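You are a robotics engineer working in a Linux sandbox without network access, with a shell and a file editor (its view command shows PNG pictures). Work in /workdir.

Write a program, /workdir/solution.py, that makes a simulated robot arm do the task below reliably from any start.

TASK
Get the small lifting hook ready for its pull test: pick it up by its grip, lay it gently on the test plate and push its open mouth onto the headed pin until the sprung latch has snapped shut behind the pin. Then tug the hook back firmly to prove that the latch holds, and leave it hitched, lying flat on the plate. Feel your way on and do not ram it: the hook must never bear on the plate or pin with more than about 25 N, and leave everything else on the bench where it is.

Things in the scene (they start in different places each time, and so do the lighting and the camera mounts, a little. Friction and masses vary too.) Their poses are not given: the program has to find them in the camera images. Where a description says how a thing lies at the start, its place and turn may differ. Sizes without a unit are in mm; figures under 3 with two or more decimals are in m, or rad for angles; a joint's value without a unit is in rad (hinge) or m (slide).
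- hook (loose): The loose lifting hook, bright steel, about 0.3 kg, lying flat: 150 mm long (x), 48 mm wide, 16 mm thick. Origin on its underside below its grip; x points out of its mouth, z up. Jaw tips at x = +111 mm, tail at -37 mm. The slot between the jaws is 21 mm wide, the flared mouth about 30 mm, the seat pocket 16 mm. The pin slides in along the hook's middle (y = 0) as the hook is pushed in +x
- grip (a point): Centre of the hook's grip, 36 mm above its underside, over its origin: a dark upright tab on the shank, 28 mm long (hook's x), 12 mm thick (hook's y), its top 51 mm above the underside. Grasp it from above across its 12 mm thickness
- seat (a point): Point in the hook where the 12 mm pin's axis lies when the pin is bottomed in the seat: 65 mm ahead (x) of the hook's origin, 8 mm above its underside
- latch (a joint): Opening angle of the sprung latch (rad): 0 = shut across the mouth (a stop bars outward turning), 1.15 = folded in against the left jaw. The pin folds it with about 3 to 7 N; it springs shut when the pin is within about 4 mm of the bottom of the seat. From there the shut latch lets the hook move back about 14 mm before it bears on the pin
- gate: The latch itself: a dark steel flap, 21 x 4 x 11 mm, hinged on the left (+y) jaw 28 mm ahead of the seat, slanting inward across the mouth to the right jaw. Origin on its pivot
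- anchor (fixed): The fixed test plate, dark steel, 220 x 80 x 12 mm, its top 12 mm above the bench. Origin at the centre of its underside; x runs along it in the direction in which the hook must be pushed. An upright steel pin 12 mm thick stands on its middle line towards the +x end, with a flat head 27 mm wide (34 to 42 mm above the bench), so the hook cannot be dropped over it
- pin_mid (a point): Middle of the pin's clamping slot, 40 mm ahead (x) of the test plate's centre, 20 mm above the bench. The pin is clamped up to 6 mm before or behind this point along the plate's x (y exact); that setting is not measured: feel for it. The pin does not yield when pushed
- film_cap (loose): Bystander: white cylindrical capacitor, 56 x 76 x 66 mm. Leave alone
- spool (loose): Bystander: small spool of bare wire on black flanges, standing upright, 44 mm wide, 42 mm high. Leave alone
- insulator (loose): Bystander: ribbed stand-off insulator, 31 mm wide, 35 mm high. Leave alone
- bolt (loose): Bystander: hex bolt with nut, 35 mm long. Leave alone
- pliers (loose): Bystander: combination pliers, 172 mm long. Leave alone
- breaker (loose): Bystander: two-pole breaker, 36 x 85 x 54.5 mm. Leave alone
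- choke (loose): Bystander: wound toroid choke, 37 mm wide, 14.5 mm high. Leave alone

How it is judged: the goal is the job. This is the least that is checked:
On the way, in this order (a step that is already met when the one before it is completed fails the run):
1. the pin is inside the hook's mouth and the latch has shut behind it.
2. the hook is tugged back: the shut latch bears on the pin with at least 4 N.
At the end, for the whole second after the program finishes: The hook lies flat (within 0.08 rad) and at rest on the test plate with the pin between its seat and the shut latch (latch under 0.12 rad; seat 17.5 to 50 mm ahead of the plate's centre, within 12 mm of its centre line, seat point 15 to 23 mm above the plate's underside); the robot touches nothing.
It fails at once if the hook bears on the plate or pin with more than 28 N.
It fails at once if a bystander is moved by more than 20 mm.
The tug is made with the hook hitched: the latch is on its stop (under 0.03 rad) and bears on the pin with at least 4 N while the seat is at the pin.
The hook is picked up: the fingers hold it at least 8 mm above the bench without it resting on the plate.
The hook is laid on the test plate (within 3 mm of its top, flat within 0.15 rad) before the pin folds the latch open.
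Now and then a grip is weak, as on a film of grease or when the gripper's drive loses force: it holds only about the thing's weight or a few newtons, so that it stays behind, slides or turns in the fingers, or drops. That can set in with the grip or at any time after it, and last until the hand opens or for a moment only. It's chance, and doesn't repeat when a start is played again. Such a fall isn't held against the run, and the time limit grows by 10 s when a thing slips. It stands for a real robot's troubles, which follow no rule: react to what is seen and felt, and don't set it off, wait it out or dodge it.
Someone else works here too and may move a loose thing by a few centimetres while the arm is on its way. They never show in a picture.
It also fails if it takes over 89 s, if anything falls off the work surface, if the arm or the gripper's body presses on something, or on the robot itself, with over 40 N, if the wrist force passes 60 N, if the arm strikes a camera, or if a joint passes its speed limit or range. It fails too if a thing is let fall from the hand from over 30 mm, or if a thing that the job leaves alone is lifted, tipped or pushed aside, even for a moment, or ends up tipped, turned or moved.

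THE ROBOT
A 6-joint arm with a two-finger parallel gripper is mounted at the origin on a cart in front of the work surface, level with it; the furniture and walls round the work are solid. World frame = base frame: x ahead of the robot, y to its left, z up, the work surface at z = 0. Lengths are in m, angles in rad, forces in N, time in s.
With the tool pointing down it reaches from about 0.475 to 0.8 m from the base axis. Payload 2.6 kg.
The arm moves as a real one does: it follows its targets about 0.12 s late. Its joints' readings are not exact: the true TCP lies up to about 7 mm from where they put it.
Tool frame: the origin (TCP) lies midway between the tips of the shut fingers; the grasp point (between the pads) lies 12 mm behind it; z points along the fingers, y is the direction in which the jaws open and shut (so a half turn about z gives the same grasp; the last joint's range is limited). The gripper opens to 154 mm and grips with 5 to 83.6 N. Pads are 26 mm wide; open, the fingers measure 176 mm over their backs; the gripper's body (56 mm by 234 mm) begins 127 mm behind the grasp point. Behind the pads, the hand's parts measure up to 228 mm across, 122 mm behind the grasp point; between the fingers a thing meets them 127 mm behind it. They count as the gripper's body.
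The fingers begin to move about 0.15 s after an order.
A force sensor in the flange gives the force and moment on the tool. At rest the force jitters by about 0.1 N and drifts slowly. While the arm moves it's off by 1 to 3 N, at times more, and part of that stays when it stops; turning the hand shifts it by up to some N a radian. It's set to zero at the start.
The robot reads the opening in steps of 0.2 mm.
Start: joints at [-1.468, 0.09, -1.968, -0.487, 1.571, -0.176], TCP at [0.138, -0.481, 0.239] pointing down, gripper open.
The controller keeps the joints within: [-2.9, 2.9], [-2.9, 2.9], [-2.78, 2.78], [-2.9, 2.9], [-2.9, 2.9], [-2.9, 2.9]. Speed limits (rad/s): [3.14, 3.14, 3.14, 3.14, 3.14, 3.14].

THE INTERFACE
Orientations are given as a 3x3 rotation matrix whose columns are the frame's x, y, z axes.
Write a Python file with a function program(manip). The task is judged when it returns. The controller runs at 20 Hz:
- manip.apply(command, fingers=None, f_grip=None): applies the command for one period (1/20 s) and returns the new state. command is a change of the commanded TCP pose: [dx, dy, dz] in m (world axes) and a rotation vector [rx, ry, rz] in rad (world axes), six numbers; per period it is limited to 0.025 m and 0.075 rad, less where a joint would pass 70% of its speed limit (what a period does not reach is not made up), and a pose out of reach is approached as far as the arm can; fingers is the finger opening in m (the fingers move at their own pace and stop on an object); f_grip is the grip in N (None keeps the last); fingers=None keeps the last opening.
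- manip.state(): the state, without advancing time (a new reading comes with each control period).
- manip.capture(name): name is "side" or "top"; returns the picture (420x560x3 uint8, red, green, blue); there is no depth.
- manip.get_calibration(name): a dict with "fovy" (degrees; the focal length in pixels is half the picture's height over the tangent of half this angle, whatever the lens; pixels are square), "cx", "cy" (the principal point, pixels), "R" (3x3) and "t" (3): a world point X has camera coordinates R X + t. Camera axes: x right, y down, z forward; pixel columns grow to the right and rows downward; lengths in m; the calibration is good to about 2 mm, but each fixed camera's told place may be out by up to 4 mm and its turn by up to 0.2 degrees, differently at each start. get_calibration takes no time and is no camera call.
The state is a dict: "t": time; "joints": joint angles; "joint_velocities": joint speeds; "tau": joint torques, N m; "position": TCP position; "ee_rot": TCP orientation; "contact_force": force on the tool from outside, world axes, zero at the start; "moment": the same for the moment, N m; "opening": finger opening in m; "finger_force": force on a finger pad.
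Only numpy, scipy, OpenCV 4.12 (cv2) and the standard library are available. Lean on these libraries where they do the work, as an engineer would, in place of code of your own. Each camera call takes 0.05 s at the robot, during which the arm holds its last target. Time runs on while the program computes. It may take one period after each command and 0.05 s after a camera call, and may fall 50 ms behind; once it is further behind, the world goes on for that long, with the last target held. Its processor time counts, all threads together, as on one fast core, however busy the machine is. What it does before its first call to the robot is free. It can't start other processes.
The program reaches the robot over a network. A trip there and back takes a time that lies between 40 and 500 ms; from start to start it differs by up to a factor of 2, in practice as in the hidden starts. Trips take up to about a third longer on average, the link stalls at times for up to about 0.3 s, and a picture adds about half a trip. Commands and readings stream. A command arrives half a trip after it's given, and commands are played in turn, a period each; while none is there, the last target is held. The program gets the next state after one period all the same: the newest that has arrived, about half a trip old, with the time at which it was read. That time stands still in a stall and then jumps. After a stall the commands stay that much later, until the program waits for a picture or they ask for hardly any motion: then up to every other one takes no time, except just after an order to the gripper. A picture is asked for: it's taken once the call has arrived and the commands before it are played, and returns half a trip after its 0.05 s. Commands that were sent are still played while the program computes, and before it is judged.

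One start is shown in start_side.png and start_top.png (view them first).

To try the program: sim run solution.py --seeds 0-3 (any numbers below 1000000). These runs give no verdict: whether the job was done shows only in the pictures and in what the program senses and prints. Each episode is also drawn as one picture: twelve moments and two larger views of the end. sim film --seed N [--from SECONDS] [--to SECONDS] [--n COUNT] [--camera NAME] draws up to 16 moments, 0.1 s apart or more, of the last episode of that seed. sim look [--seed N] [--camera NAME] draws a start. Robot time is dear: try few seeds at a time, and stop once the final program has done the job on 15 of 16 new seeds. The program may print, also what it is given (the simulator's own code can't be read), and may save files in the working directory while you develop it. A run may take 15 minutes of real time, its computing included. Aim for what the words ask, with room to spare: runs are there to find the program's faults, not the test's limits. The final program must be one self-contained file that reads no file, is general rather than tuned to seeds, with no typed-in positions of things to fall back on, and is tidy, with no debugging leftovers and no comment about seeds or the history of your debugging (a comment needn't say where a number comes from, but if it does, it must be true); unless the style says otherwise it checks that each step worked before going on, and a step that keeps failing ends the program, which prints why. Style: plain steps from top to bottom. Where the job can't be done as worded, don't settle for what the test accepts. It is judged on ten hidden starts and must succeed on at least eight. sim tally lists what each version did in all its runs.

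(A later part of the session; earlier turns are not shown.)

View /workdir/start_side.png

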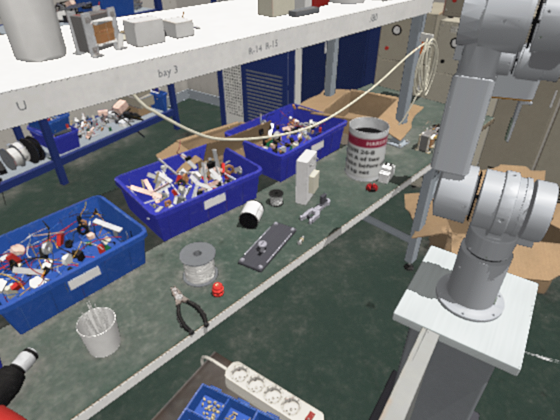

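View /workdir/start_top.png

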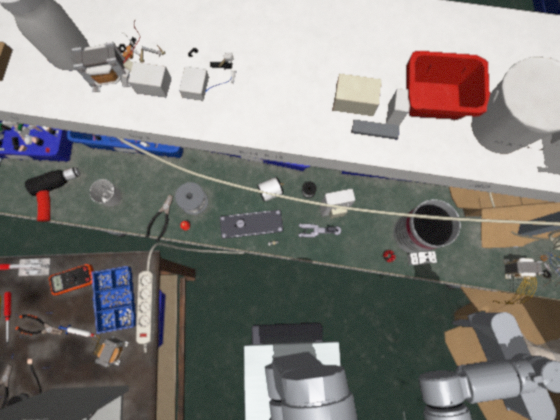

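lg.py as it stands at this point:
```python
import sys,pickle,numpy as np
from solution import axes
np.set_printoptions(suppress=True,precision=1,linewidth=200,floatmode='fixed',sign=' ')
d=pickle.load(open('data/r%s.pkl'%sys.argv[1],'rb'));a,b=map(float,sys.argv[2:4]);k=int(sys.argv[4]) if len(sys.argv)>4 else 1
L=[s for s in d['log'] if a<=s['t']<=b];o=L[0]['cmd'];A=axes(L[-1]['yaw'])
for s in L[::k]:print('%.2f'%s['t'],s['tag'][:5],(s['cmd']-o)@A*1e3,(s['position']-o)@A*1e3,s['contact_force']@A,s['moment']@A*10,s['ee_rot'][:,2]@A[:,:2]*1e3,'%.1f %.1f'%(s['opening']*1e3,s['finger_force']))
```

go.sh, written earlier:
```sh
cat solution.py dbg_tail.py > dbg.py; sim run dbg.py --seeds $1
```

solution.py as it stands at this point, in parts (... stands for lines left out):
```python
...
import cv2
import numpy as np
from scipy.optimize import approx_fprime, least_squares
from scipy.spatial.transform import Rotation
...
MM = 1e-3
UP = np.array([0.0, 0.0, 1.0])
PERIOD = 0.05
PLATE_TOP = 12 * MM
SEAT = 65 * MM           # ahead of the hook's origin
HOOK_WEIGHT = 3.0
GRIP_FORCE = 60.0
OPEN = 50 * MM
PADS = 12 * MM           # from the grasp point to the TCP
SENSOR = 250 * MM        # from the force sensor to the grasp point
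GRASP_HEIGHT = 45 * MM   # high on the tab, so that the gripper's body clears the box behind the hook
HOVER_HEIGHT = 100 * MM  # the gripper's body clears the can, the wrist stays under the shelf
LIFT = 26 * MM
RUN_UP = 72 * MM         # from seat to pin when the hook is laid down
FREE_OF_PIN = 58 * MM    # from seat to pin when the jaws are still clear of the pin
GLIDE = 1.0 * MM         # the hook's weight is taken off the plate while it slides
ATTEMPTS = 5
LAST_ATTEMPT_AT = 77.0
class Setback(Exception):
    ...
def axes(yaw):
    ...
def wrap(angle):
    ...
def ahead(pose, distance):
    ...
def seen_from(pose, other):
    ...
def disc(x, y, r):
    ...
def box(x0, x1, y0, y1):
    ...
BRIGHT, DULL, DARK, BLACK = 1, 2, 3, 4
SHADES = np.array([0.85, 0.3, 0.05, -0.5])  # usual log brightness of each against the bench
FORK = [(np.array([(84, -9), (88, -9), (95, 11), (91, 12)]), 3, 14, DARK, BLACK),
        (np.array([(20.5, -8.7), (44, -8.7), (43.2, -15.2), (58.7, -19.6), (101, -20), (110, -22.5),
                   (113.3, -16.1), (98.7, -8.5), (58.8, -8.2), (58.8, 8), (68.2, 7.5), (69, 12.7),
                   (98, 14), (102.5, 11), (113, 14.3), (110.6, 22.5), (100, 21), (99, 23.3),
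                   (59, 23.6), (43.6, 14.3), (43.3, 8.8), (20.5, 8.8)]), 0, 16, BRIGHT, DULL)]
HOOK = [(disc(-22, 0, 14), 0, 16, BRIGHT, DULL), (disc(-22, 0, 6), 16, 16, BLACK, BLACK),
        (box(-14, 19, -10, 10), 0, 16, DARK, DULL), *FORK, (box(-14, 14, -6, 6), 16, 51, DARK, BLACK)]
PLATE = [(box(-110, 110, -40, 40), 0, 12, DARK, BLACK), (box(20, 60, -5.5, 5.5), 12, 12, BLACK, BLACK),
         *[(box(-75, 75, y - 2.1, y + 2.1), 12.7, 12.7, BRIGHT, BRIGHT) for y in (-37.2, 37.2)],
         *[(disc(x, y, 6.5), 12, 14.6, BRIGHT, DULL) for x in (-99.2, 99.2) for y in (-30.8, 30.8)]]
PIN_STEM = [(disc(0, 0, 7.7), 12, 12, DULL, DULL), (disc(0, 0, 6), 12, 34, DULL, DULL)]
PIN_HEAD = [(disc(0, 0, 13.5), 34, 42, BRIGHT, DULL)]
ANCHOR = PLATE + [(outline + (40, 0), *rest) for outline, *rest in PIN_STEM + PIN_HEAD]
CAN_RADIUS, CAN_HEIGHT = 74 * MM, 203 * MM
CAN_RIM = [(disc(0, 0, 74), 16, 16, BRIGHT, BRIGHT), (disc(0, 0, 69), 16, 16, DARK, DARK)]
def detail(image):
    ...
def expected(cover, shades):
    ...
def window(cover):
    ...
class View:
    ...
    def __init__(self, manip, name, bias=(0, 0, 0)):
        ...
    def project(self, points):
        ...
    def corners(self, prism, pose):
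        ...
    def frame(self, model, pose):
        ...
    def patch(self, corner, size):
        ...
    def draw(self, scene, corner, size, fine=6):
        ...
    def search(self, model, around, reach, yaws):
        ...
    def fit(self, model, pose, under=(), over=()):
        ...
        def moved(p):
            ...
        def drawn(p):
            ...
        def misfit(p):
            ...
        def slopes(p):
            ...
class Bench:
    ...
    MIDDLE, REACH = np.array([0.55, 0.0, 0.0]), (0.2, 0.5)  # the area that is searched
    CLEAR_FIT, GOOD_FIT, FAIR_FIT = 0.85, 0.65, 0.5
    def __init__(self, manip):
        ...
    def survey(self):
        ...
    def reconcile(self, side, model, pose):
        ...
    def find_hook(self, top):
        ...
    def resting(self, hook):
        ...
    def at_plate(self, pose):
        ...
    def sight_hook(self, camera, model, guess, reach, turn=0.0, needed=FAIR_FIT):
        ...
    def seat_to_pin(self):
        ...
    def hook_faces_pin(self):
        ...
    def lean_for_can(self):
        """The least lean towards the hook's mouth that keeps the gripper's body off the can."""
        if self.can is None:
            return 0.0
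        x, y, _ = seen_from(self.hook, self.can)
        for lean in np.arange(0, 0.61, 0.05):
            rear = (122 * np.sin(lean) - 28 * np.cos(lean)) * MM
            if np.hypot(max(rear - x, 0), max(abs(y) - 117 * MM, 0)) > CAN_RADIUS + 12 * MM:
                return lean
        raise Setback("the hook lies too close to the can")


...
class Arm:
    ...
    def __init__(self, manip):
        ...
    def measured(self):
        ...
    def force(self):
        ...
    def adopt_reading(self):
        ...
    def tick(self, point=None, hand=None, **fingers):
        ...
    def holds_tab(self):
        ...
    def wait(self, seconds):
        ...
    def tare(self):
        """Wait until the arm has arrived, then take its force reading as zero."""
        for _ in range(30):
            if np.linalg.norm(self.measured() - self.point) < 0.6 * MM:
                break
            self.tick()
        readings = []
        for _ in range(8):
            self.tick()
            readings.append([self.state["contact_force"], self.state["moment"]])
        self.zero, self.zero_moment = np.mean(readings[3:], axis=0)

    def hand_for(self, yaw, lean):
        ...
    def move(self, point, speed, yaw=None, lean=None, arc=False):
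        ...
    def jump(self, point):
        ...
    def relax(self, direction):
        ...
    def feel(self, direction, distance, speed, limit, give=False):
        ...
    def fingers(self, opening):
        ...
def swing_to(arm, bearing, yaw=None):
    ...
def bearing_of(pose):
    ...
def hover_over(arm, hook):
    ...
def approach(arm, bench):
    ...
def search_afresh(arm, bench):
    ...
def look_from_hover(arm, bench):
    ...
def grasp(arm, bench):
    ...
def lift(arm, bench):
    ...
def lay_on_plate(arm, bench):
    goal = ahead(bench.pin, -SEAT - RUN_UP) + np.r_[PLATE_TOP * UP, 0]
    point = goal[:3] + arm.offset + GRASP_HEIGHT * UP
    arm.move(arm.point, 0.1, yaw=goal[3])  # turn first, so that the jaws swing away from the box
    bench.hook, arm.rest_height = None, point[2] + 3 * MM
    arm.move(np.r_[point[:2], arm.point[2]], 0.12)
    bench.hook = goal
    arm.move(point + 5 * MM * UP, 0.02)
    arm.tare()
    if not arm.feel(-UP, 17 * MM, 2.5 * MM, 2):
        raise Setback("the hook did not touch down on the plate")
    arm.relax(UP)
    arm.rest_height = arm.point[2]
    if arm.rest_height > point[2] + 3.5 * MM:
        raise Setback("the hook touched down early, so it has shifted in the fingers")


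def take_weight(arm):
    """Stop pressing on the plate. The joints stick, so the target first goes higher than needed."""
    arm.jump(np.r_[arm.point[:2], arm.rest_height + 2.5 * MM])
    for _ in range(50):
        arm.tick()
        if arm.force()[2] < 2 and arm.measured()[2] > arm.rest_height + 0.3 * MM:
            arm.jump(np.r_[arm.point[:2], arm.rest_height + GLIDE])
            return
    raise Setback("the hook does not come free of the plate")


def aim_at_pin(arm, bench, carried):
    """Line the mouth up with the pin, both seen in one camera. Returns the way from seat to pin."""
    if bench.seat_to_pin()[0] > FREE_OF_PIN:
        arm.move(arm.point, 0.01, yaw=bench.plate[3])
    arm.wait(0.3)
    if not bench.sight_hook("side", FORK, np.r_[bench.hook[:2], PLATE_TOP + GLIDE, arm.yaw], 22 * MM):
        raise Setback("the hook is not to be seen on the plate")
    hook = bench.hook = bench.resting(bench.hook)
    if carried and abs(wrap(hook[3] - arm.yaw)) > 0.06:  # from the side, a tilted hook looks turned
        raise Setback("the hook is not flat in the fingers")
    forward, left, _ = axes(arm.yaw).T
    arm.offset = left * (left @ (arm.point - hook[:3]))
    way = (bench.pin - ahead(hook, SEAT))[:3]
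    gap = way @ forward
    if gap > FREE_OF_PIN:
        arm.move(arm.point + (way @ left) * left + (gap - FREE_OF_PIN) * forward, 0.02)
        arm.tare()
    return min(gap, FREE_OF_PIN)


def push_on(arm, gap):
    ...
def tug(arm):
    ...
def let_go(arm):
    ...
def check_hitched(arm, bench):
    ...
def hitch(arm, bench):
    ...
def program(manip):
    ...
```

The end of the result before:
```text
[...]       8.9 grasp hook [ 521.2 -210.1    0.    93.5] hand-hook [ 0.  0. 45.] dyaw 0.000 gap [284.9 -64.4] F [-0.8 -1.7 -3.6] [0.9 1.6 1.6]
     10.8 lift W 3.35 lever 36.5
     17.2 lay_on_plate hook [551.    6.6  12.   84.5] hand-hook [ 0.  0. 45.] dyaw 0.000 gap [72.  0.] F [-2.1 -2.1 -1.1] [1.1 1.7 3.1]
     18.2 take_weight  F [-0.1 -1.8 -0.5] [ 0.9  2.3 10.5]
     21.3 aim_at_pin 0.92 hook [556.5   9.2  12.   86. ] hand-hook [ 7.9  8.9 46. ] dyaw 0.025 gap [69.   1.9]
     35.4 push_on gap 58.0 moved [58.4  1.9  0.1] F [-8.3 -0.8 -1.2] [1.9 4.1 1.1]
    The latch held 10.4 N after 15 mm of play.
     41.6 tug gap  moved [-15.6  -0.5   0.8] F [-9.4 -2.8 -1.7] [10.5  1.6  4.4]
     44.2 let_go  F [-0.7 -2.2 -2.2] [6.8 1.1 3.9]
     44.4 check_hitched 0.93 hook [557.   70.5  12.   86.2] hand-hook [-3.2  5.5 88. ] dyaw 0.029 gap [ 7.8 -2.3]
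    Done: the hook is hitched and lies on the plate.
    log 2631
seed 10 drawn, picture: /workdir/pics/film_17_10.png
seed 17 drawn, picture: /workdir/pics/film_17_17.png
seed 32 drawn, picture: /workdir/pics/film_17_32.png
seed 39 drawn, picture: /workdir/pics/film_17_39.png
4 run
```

```bash
cd /workdir; python3 lg.py 2629 18.5 27 4; python3 lg.py 2628 18.2 21 2
```

View /workdir/pics/film_17_10.png

```text
18.51 lay_o [ 0.0  0.0  0.0] [ 0.1  0.3  0.3] [-0.2  0.5 -0.3] [ 0.5 -8.4 -0.2] [-389.0    1.0] 11.7 59.9
18.68 lay_o [ 0.0  0.0 -0.5] [ 0.1  0.2 -0.1] [ 0.1  0.1 -0.4] [ 0.5 -8.3 -0.1] [-389.0    0.8] 11.7 59.9
18.90 lay_o [ 0.0  0.0 -1.0] [ 0.1  0.2 -0.5] [-0.0 -0.1 -0.1] [ 0.5 -8.2 -0.2] [-389.0    0.7] 11.7 59.9
19.10 lay_o [ 0.0  0.0 -1.5] [ 0.1  0.1 -1.0] [-0.1 -0.1 -0.3] [ 0.5 -8.3 -0.1] [-389.0    0.6] 11.7 59.9
19.28 lay_o [ 0.0  0.0 -2.0] [ 0.1  0.0 -1.4] [ 0.1  0.1 -0.3] [ 0.4 -8.2 -0.1] [-389.0    0.4] 11.7 59.9
19.49 lay_o [ 0.0  0.0 -2.5] [ 0.2 -0.1 -1.9] [ 0.4 -0.0 -0.1] [ 0.5 -8.3 -0.3] [-389.0    0.3] 11.7 59.9
19.67 lay_o [ 0.0  0.0 -3.0] [ 0.1 -0.3 -2.1] [-0.0  0.3  0.5] [ 1.0 -7.8 -0.2] [-389.1   -0.3] 11.7 59.9
19.88 lay_o [ 0.0  0.0 -3.5] [ 0.1 -0.7 -2.2] [-0.1  0.7  2.9] [ 2.2 -6.4 -0.4] [-389.3   -1.3] 11.7 59.9
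20.10 take_ [ 0.0  0.0  0.3] [-0.1 -0.9 -2.3] [ 1.0  1.3  7.5] [ 4.2 -3.1 -1.3] [-390.1   -2.5] 11.7 60.0
20.29 take_ [ 0.0  0.0  0.3] [-0.1 -1.1 -2.3] [ 1.1  1.6  8.7] [ 4.4 -1.9 -1.2] [-390.4   -2.9] 11.7 60.0
20.50 take_ [ 0.0  0.0  0.3] [-0.1 -1.0 -2.3] [ 1.0  1.5  9.3] [ 4.0 -1.9 -1.1] [-390.4   -2.8] 11.7 60.0
20.52 take_ [ 0.0  0.0  0.3] [-0.1 -1.0 -2.3] [ 1.1  1.3  9.0] [ 3.3 -1.9 -0.9] [-390.4   -2.7] 11.7 60.0
20.87 take_ [ 0.0  0.0  0.3] [-0.1 -1.0 -2.3] [ 0.9  0.8  9.3] [ 2.7 -2.0 -0.6] [-390.4   -2.6] 11.7 60.0
21.08 take_ [ 0.0  0.0  0.3] [-0.1 -1.0 -2.3] [ 1.1  1.0  9.2] [ 2.8 -2.0 -0.6] [-390.4   -2.6] 11.7 60.0
21.30 take_ [ 0.0  0.0  0.3] [-0.1 -1.0 -2.3] [ 1.1  1.0  9.4] [ 2.7 -2.0 -0.7] [-390.4   -2.6] 11.7 60.0
21.50 take_ [ 0.0  0.0  0.3] [-0.1 -1.0 -2.3] [ 1.1  1.3  9.2] [ 2.7 -2.0 -0.6] [-390.4   -2.6] 11.7 60.0
21.71 take_ [ 0.0  0.0  0.3] [-0.1 -1.0 -2.3] [ 1.2  1.0  9.2] [ 2.7 -2.0 -0.6] [-390.4   -2.6] 11.7 60.0
21.91 take_ [ 0.0  0.0  0.3] [-0.1 -1.0 -2.3] [ 1.0  1.1  9.1] [ 2.7 -2.0 -0.6] [-390.4   -2.6] 11.7 60.0
22.11 take_ [ 0.0  0.0  0.3] [-0.1 -1.0 -2.3] [ 1.1  1.1  9.3] [ 2.7 -2.1 -0.7] [-390.4   -2.6] 11.7 60.0
22.28 take_ [ 0.0  0.0  0.3] [-0.1 -1.0 -2.3] [ 0.9  1.1  9.4] [ 2.8 -2.0 -0.7] [-390.4   -2.6] 11.7 60.0
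22.50 let_g [ 0.0  0.0  0.3] [-0.1 -1.0 -2.3] [ 1.3  0.9  9.3] [ 2.7 -2.0 -0.6] [-390.4   -2.6] 11.7 60.0
22.71 let_g [ 0.0  0.0 -1.6] [-0.1 -1.0 -2.3] [ 1.1  1.0  9.1] [ 2.7 -2.0 -0.6] [-390.4   -2.6] 11.7 60.0
22.91 let_g [ 0.0  0.0 -2.2] [-0.1 -1.0 -2.3] [ 1.0  1.2  9.3] [ 2.7 -2.0 -0.6] [-390.4   -2.6] 11.7 60.0
23.10 let_g [ 0.0  0.0 -2.2] [-0.1 -1.0 -2.3] [ 1.2  0.7  9.2] [ 2.6 -2.0 -0.7] [-390.4   -2.6] 11.7 60.0
23.27 let_g [ 0.0  0.0 -2.2] [-0.1 -1.0 -2.3] [ 1.1  1.1  9.2] [ 2.7 -2.0 -0.6] [-390.4   -2.6] 11.7 60.0
23.48 let_g [ 0.0  0.0 -2.2] [-0.0 -0.2 -3.1] [-0.1 -0.6  3.9] [ 0.1 -5.8 -0.1] [-389.7   -0.5] 40.4 0.0
23.68 let_g [ 0.0  0.0 -2.2] [-0.0  0.0 -3.3] [ 0.1 -0.2  3.3] [ 0.1 -6.0 -0.1] [-389.6    0.0] 49.9 0.0
23.88 let_g [ 0.0  0.0 -2.2] [-0.1  0.3 -3.6] [-0.0  0.4  2.4] [ 0.5 -6.2 -0.3] [-389.7    0.9] 49.9 0.0
24.08 let_g [ 0.0  0.0 -2.2] [-0.2  0.8 -4.0] [-0.1  0.3  2.1] [ 0.4 -6.2 -0.3] [-389.9    2.6] 49.9 0.0
24.29 let_g [ 0.0  0.0 -2.2] [-0.1  0.9 -3.7] [ 0.2  0.7  1.7] [ 0.6 -6.3 -0.3] [-389.9    2.8] 49.9 0.0
24.50 let_g [ 0.0  0.0 -2.2] [-0.1  0.4 -2.8] [-0.0  0.5  2.3] [ 0.2 -6.3 -0.3] [-389.7    1.1] 49.9 0.0
24.69 let_g [ 0.0  0.0 -2.2] [-0.1  0.4 -2.7] [ 0.2  0.6  2.5] [ 0.3 -6.2 -0.4] [-389.7    1.0] 49.9 0.0
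24.91 let_g [ 0.0  0.0 -2.2] [-0.1  0.4 -2.7] [ 0.1  0.6  2.5] [ 0.4 -6.2 -0.3] [-389.7    1.0] 49.9 0.0
25.09 let_g [ 0.0  0.0 -2.2] [-0.1  0.4 -2.7] [ 0.0  0.6  2.6] [ 0.3 -6.2 -0.3] [-389.7    1.0] 49.9 0.0
25.31 let_g [ 0.0  0.0 -2.2] [-0.1  0.4 -2.7] [ 0.4  0.4  2.4] [ 0.3 -6.2 -0.3] [-389.7    1.0] 49.9 0.0
25.51 let_g [ 0.0  0.0 -2.2] [-0.1  0.4 -2.7] [ 0.2  0.7  2.4] [ 0.3 -6.2 -0.3] [-389.7    1.0] 49.9 0.0
25.71 let_g [ 0.0  0.0 -2.2] [-0.1  0.4 -2.7] [ 0.2  0.5  2.4] [ 0.4 -6.2 -0.4] [-389.7    1.0] 49.9 0.0
25.89 let_g [ 0.0  0.0 -1.7] [-0.1  0.4 -2.7] [ 0.1 -0.1 -0.1] [ 0.3 -6.3 -0.3] [-389.7    1.0] 49.9 0.0
26.11 let_g [ 0.0  0.0  9.0] [-0.1  0.4 -2.7] [ 0.1 -0.1  0.1] [ 0.3 -6.2 -0.4] [-389.7    1.0] 49.9 0.0
26.26 let_g [  0.0   0.0  25.9] [-0.2  1.4 -1.4] [-0.4 -0.8 -1.1] [ 0.2 -6.5 -0.2] [-389.9    3.7] 49.9 0.0
26.50 let_g [  0.0   0.0  39.1] [-0.3  2.8 13.0] [ 0.9 -0.7  0.4] [ 1.1 -6.0 -0.5] [-390.1    4.4] 49.9 0.0
26.68 look_ [  0.0   0.0  41.3] [-0.2  2.2 22.5] [-0.4 -0.4 -1.0] [ 0.7 -6.7 -0.2] [-390.0    4.9] 49.9 0.0
26.90 look_ [  0.0   0.0  41.3] [-0.0 -0.1 38.9] [-0.5 -0.1  0.5] [ 0.3 -5.9 -0.1] [-389.6   -0.8] 49.9 0.0
18.24 lay_o [ 0.0  0.0  0.0] [ 0.4  0.4  0.9] [ 0.1  0.1 -0.5] [ 0.9  1.1 -0.3] [-0.6  1.0] 11.7 59.9
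18.32 lay_o [ 0.0  0.0 -0.3] [ 0.4  0.2  0.8] [ 0.3 -0.3 -0.0] [ 0.8  1.1 -0.3] [-0.6  0.5] 11.7 59.9
18.46 lay_o [ 0.0  0.0 -0.5] [ 0.4  0.2  0.5] [ 0.1 -0.1 -0.0] [ 1.0  1.1 -0.2] [-0.6  0.5] 11.7 59.9
18.53 lay_o [ 0.0  0.0 -0.8] [ 0.4  0.1  0.3] [ 0.4 -0.1  0.3] [ 1.1  1.0 -0.2] [-0.6  0.4] 11.7 59.9
18.65 lay_o [ 0.0  0.0 -1.0] [ 0.4  0.0  0.1] [ 0.2  0.2  0.3] [ 1.2  1.0 -0.2] [-0.6  0.3] 11.7 59.9
18.74 lay_o [ 0.0  0.0 -1.3] [ 0.4 -0.1 -0.0] [ 0.3  0.5  1.0] [ 1.5  0.6 -0.2] [-0.6 -0.1] 11.7 59.9
18.86 lay_o [ 0.0  0.0 -1.5] [ 0.4 -0.3 -0.2] [ 0.2  0.7  1.7] [ 2.2  0.1 -0.1] [-0.5 -0.6] 11.7 59.9
18.93 lay_o [ 0.0  0.0 -1.8] [ 0.5 -0.5 -0.2] [ 0.3  0.4  2.2] [ 2.0  0.3 -0.0] [ 0.0 -1.1] 11.7 59.9
19.04 take_ [ 0.0  0.0  2.3] [ 0.6 -0.8 -0.2] [ 0.2  1.0  3.8] [ 3.8 -0.2  0.0] [ 0.1 -1.8] 11.7 59.9
19.16 take_ [ 0.0  0.0  2.3] [ 0.6 -1.1 -0.2] [ 0.5  1.2  6.0] [ 5.2 -0.5  0.1] [ 0.0 -2.7] 11.7 59.9
19.23 take_ [ 0.0  0.0  2.3] [ 0.5 -1.3 -0.3] [ 0.5  1.5  7.9] [ 5.8 -0.5  0.1] [-0.1 -3.3] 11.7 59.9
19.32 take_ [ 0.0  0.0  2.3] [ 0.5 -1.3 -0.3] [  0.5   2.7  11.2] [ 8.6 -0.8  0.1] [-0.2 -3.9] 11.7 60.0
19.43 take_ [ 0.0  0.0  2.3] [ 0.5 -1.5 -0.3] [  0.3   1.9  10.8] [ 6.8 -0.8  0.3] [-0.2 -4.5] 11.7 60.0
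19.56 take_ [ 0.0  0.0  2.3] [ 0.5 -1.5 -0.3] [ 0.3  1.0  9.2] [ 4.4 -0.4  0.3] [-0.2 -4.4] 11.7 59.9
19.65 take_ [ 0.0  0.0  2.3] [ 0.5 -1.0 -0.2] [-0.0 -1.5  6.2] [-2.8 -0.1 -0.6] [ 0.1 -2.8] 11.7 59.9
19.74 take_ [ 0.0  0.0  2.3] [ 0.7  0.0 -0.2] [ 0.9 -0.9  4.6] [-1.9 -0.3 -0.5] [ 0.6  0.3] 11.7 59.9
19.86 take_ [ 0.0  0.0  2.3] [ 0.1  1.2 -0.2] [-0.1 -0.3  1.5] [-0.5  0.1 -0.3] [ 0.8  3.6] 11.7 59.9
19.95 take_ [ 0.0  0.0  2.3] [ 0.0  1.7 -0.2] [ 0.1  0.1 -0.6] [ 0.5  0.4 -0.3] [ 0.9  5.0] 11.7 59.9
20.04 take_ [ 0.0  0.0  2.3] [-0.1  1.7  0.2] [ 0.2  0.4 -0.6] [ 0.7  0.8 -0.1] [ 0.7  4.6] 11.7 59.9
20.15 aim_a [ 0.0  0.0  0.8] [-0.2  1.4  0.8] [ 0.1  0.4 -0.4] [ 0.5  1.2 -0.2] [ 0.5  3.5] 11.7 59.9
20.23 aim_a [ 0.0  0.0  0.8] [-0.2  1.3  1.0] [ 0.1  0.4 -0.5] [ 0.6  1.0 -0.0] [ 0.4  3.1] 11.7 59.9
20.32 aim_a [ 0.0  0.0  0.8] [-0.2  1.2  1.2] [ 0.2  0.3 -0.4] [ 0.6  1.1 -0.1] [ 0.4  2.8] 11.7 59.9
20.44 aim_a [ 0.0  0.0  0.8] [-0.2  1.2  1.3] [ 0.1  0.3 -0.4] [ 0.6  1.1 -0.2] [ 0.4  2.6] 11.7 59.9
20.53 aim_a [ 0.0  0.0  0.8] [-0.2  1.2  1.3] [-0.0  0.2 -0.4] [ 0.7  1.1 -0.2] [ 0.4  2.5] 11.7 59.9
20.65 aim_a [ 0.0  0.0  0.8] [-0.2  1.2  1.3] [ 0.0  0.2 -0.5] [ 0.6  1.1 -0.2] [ 0.4  2.5] 11.7 59.9
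```

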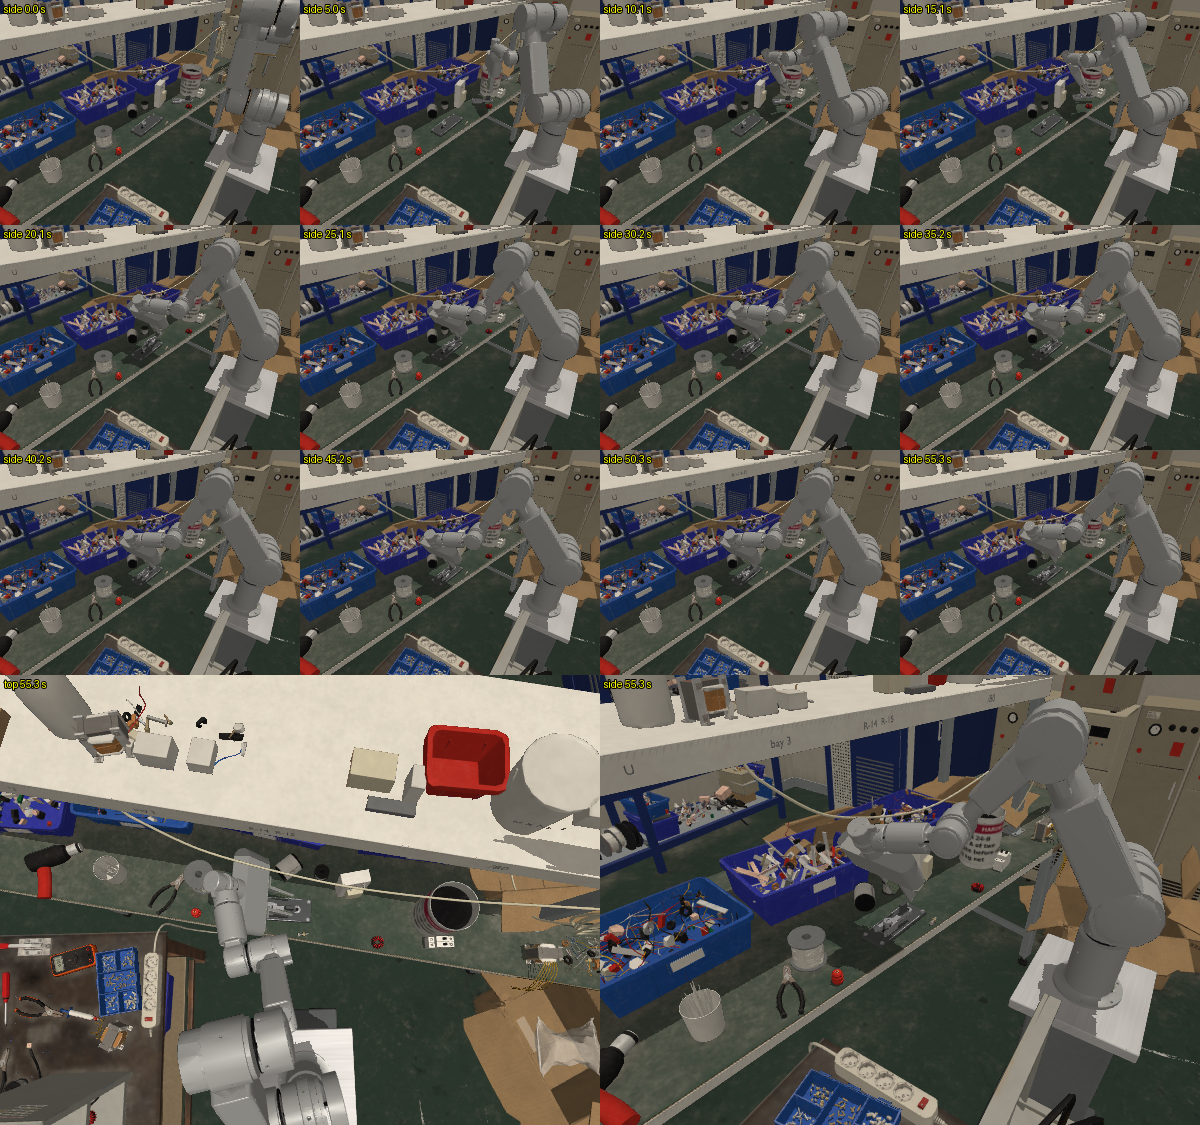

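```bash
cd /workdir; cat > ed.py <<'E'
s=open('solution.py').read()
def rep(a,b):
    global s
    assert s.count(a)==1,a
    s=s.replace(a,b)
def between(a,b,new):
    global s
    i=s.index(a);j=s.index(b,i);s=s[:i]+new+s[j:]
def done(): open('solution.py','w').write(s)
E
python3 - <<'E'
from ed import *
between("def take_weight","def aim_at_pin",'''def take_weight(arm):
    """Stop pressing on the plate. The joints stick, so the target rises until the hook comes free."""
    height = arm.rest_height + 1.5 * MM
    while arm.force()[2] > 2 or arm.measured()[2] < arm.rest_height + 0.2 * MM:
        if height > arm.rest_height + 6 * MM:
            raise Setback("the hook does not come free of the plate")
        arm.tick(np.r_[arm.point[:2], height])
        height += 1.5 * MM * PERIOD
    arm.move(np.r_[arm.point[:2], arm.rest_height + GLIDE], 0.005)


''')
rep("np.arange(0, 0.61, 0.05)","np.arange(0, 0.71, 0.05)")
rep("(122 * np.sin","(127 * np.sin")
rep("CAN_RADIUS + 12 * MM","CAN_RADIUS + 11 * MM")
rep("self.point) < 0.6 * MM","self.point) < 1.5 * MM")
rep("point + 5 * MM * UP, 0.02","point + 4.5 * MM * UP, 0.02")
rep("17 * MM, 2.5 * MM, 2)","16 * MM, 2 * MM, 2)")
rep('''    arm.offset = left * (left @ (arm.point - hook[:3]))''','''    here = np.r_[arm.measured()[:2], arm.point[2]]
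    arm.offset = left * (left @ (here - hook[:3]))''')
rep("arm.move(arm.point + (way @ left)","arm.move(here + (way @ left)")
done()
E
sh go.sh 100-103
```

```text
seed 100: ran (56.57 s, 0.89 s of it while the program computed)
  peaks (forces smoothed over 0.04 s; joint_speed as a share of its limit): {'wrist_N': 12.96, 'joint_speed': 0.34}
  printed:
      4.4 approach 0.83 0.75 0.97 0.88 0.96 0.91 hook [ 492.4 -268.5    0.    70.4] hand-hook [  0.   0. 100.] dyaw 0.000 gap [284.7  50. ] bias [1.  6.1 0. ] [1.4 7.1 0. ] lean 0.00
      5.6 look_from_hover 0.93 hook [ 492.  -268.3    0.    70. ] hand-hook [ -2.   -1.4 103.6] dyaw -0.007 gap [284.3  51.9]
      9.1 grasp hook [ 492.  -268.3    0.    70. ] hand-hook [ 0.  0. 45.] dyaw 0.000 gap [284.3  51.9] F [-1.1 -0.9 -2.2] [0.7 2.6 1.7]
      9.9 lift W 3.00 lever 0.0
    Attempt 1 ended at 10 s: the grip gave way.
     13.4 let_go  F [-1.4 -0.5 -1.9] [ 1.   1.9 10.5]
     14.6 look_from_hover 0.94 hook [ 497.3 -272.5    0.    70.7] hand-hook [ 2.1  6.6 99.6] dyaw 0.013 gap [287.1  53.7]
     18.1 grasp hook [ 497.3 -272.5    0.    70.7] hand-hook [ 0.  0. 45.] dyaw 0.000 gap [287.1  53.7] F [-0.8 -1.  -1.4] [1.1 1.  1.7]
     19.7 lift W 3.75 lever 36.0
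     26.5 lay_on_plate hook [540.8 -57.6  12.   80.8] hand-hook [ 0.   0.  45.4] dyaw 0.000 gap [72.  0.] F [-2.4 -1.5 -1.1] [1.  0.7 3.1]
     28.1 take_weight  F [-0.2 -1.5 -0.3] [0.7 1.4 9.8]
     30.9 aim_at_pin 0.89 hook [542.2 -56.7  12.   81.7] hand-hook [11.4  1.9 46.4] dyaw 0.016 gap [70.8 -1. ]
     45.1 push_on gap 58.0 moved [58.9  3.2 -0.4] F [-8.9 -0.8 -1.5] [2.6 4.8 3. ]
    The latch held 11.4 N after 15 mm of play.
     51.5 tug gap  moved [-15.5  -0.8   0.9] F [-10.7  -3.2  -1.9] [11.6  2.4  3.7]
     54.2 let_go  F [-0.8 -1.9 -2.4] [11.   0.9  4.1]
     54.4 check_hitched 0.89 hook [549.2   5.1  12.   82. ] hand-hook [-0.1  1.7 88. ] dyaw 0.021 gap [ 8.7 -3.4]
    Done: the hook is hitched and lies on the plate.
    log 2749
seed 101: ran (46.75 s, 0.94 s of it while the program computed)
  peaks (forces smoothed over 0.04 s; joint_speed as a share of its limit): {'wrist_N': 12.74, 'joint_speed': 0.35}
  printed:
      4.6 approach 0.86 0.72 0.96 0.91 0.94 0.91 hook [ 487.4 -206.9    0.    66.1] hand-hook [  0.   0. 100.] dyaw 0.000 gap [246.6  55.4] bias [ 1.2 -2.4  0. ] [ 1.6 -3.5  0. ] lean 0.00
      5.8 look_from_hover 0.95 hook [ 487.5 -207.3    0.    66.4] hand-hook [ -1.6  -0.8 103.7] dyaw 0.004 gap [247.1  54.5]
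      9.1 grasp hook [ 487.5 -207.3    0.    66.4] hand-hook [ 0.  0. 45.] dyaw 0.000 gap [247.1  54.5] F [-1.7 -2.8 -2. ] [2.1 1.1 1. ]
     10.7 lift W 4.67 lever 23.7
     17.6 lay_on_plate hook [559.3 -36.5  12.   88.6] hand-hook [ 0.   0.  44.5] dyaw 0.000 gap [72. -0.] F [-2.3 -0.5 -0.7] [1.  2.5 2.8]
     19.0 take_weight  F [-0.3 -1.  -0.4] [1.6 1.9 8.4]
     21.8 aim_at_pin 0.90 hook [564.6 -38.   12.   89.8] hand-hook [16.3  8.8 45.5] dyaw 0.022 gap [73.5  2.3]
     35.4 push_on gap 58.0 moved [56.4  2.3  1.1] F [-8.2 -1.  -3.1] [3.  4.4 1.2]
    The latch held 11.0 N after 15 mm of play.
     41.8 tug gap  moved [-15.5  -0.8  -0.2] F [-10.   -3.2  -2.9] [11.2  0.7  1.6]
     44.5 let_go  F [-0.5 -2.1 -1.4] [9.2 0.4 4. ]
     44.6 check_hitched 0.89 hook [559.3  25.6  12.   89.5] hand-hook [ 1.4  4.4 88. ] dyaw 0.017 gap [ 9.9 -2.8]
    Done: the hook is hitched and lies on the plate.
    log 2746
seed 102: ran (46.53 s, 0.72 s of it while the program computed)
  peaks (forces smoothed over 0.04 s; joint_speed as a share of its limit): {'wrist_N': 12.56, 'joint_speed': 0.34}; upsets: ['hook was moved 26 mm at 3.4 s']
  printed:
      4.4 approach 0.87 0.73 0.95 0.92 0.96 0.92 hook [ 465.6 -167.5    0.    65.3] hand-hook [  0.   0. 100.] dyaw 0.000 gap [239.   23.1] bias [-2.7 -6.1  0. ] [-1.9 -8.1  0. ] lean 0.00
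      5.6 look_from_hover 0.86 hook [ 440.7 -158.9    0.    65. ] hand-hook [  0.7 -27.6 103.8] dyaw -0.004 gap [241.6  -1.8]
      9.1 grasp hook [ 440.7 -158.9    0.    65. ] hand-hook [ 0.  0. 45.] dyaw 0.000 gap [241.6  -1.8] F [-0.6 -1.5 -1.3] [1.4 1.5 1.7]
     10.8 lift W 4.13 lever 31.2
     17.7 lay_on_plate hook [563.8 -18.5  12.   86.7] hand-hook [ 0.  0. 44.] dyaw 0.000 gap [72. -0.] F [-2.8 -1.  -1. ] [2.2 1.5 2.7]
     19.0 take_weight  F [-0.6 -1.4 -0.1] [0.9 1.5 8.7]
     22.1 aim_at_pin 0.90 hook [571.  -21.1  12.   87.8] hand-hook [18.2 13.7 45. ] dyaw 0.021 gap [74.3  4.5]
     35.2 push_on gap 58.0 moved [55.7  1.1  0.8] F [-8.5 -1.1 -2.3] [0.9 3.7 1.4]
    The latch held 11.2 N after 15 mm of play.
     41.5 tug gap  moved [-14.9  -0.4   0.4] F [-10.9  -3.1  -3. ] [11.3  2.1  2.9]
     44.2 let_go  F [-0.9 -2.2 -2.1] [10.1  1.3  2.7]
     44.4 check_hitched 0.91 hook [567.   44.   12.   87.6] hand-hook [ 1.6  7.5 88. ] dyaw 0.016 gap [ 9.4 -1.6]
    Done: the hook is hitched and lies on the plate.
    log 2750
seed 103: ran (71.12 s, 1.12 s of it while the program computed)
  peaks (forces smoothed over 0.04 s; joint_speed as a share of its limit): {'wrist_N': 11.66, 'joint_speed': 0.35}; upsets: ['hook was moved 18 mm at 3.1 s']
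  printed:
      4.3 approach 0.88 0.76 0.96 0.93 0.98 0.93 hook [ 433.1 -181.2    0.    64.7] hand-hook [  0.   0. 100.] dyaw 0.000 gap [257.8   2.5] bias [-1.8 -2.1  0. ] [-1.5 -1.7  0. ] lean 0.00
      5.3 look_from_hover 0.87 hook [ 433.7 -199.     0.    65.2] hand-hook [ 14.9   6.9 103.7] dyaw 0.008 gap [273.7   8. ]
      8.7 grasp hook [ 433.7 -199.     0.    65.2] hand-hook [ 0.  0. 45.] dyaw 0.000 gap [273.7   8. ] F [-2.5 -1.9 -4.8] [0.2 1.4 0.9]
    Attempt 1 ended at 9 s: the fingers have no firm hold of the grip.
     11.5 let_go  F [-0.7 -0.9 -1.3] [1.4 0.5 0.4]
     12.6 look_from_hover 0.98 hook [ 434.7 -199.7    0.    66.4] hand-hook [-0.6  1.3 99.9] dyaw 0.022 gap [274.    1.9]
     16.0 grasp hook [ 434.7 -199.7    0.    66.4] hand-hook [ 0.  0. 45.] dyaw 0.000 gap [274.    1.9] F [-2.1 -2.  -5.6] [1.1 0.6 1.6]
     17.5 lift W 3.03 lever 24.2
     17.9 lay_on_plate hook [ 434.7 -199.7    0.    66.4] hand-hook [ 0.  0. 71.] dyaw -0.286 gap [274.    1.9] F [-0.1 -0.  -0.4] [1.5 0.2 0.8]
    Attempt 2 ended at 18 s: the grip gave way.
     21.4 let_go  F [-2.  -4.2 -3.7] [ 3.3  1.2 10.9]
     22.5 look_from_hover 0.95 hook [ 440.6 -201.3    0.    83.3] hand-hook [ 1.   6.2 99.8] dyaw 0.009 gap [260.8 -90.8]
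     25.9 grasp hook [ 440.6 -201.3    0.    83.3] hand-hook [ 0.  0. 45.] dyaw 0.000 gap [260.8 -90.8] F [-1.5 -1.2 -1.3] [1.4 1.7 1.4]
    Attempt 3 ended at 26 s: the fingers have no firm hold of the grip.
     28.7 let_go  F [-1.  -1.4 -1.7] [0.7 0.5 0.4]
     29.7 look_from_hover 0.95 hook [ 443.4 -201.5    0.    84.1] hand-hook [ -0.5   2.8 100.1] dyaw 0.013 gap [259.5 -92.2]
     33.0 grasp hook [ 443.4 -201.5    0.    84.1] hand-hook [ 0.  0. 45.] dyaw 0.000 gap [259.5 -92.2] F [-1.  -0.9 -1.5] [0.7 1.6 2.3]
     34.5 lift W 3.12 lever 27.9
     41.4 lay_on_plate hook [551.5 -24.2  12.   82.8] hand-hook [ 0.   0.  44.5] dyaw 0.000 gap [72.  0.] F [-1.8 -1.5 -1. ] [1.5 1.6 2.9]
     43.2 take_weight  F [-0.4 -1.4 -0.7] [ 0.9  1.3 10. ]
     45.8 aim_at_pin 0.91 hook [553.2 -22.7  12.   83.5] hand-hook [10.5  2.9 45.5] dyaw 0.011 gap [70.3 -0. ]
     60.1 push_on gap 58.0 moved [59.3  2.  -0.2] F [-8.2 -0.7 -0.9] [1.5 4.  1.1]
    The latch held 11.0 N after 16 mm of play.
     66.5 tug gap  moved [-15.6   0.    0.3] F [-9.8 -3.4 -1.7] [11.3  0.7  5.3]
     69.0 let_go  F [-1.7 -2.6 -2.2] [8.6 0.9 3.4]
     69.2 check_hitched 0.92 hook [559.5  38.8  12.   84.7] hand-hook [-0.3  3.3 88. ] dyaw 0.033 gap [ 8.5 -2.4]
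    Done: the hook is hitched and lies on the plate.
    log 2747
seed 100 drawn, picture: /workdir/pics/film_21_100.png
seed 101 drawn, picture: /workdir/pics/film_21_101.png
seed 102 drawn, picture: /workdir/pics/film_21_102.png
seed 103 drawn, picture: /workdir/pics/film_21_103.png
4 run
```

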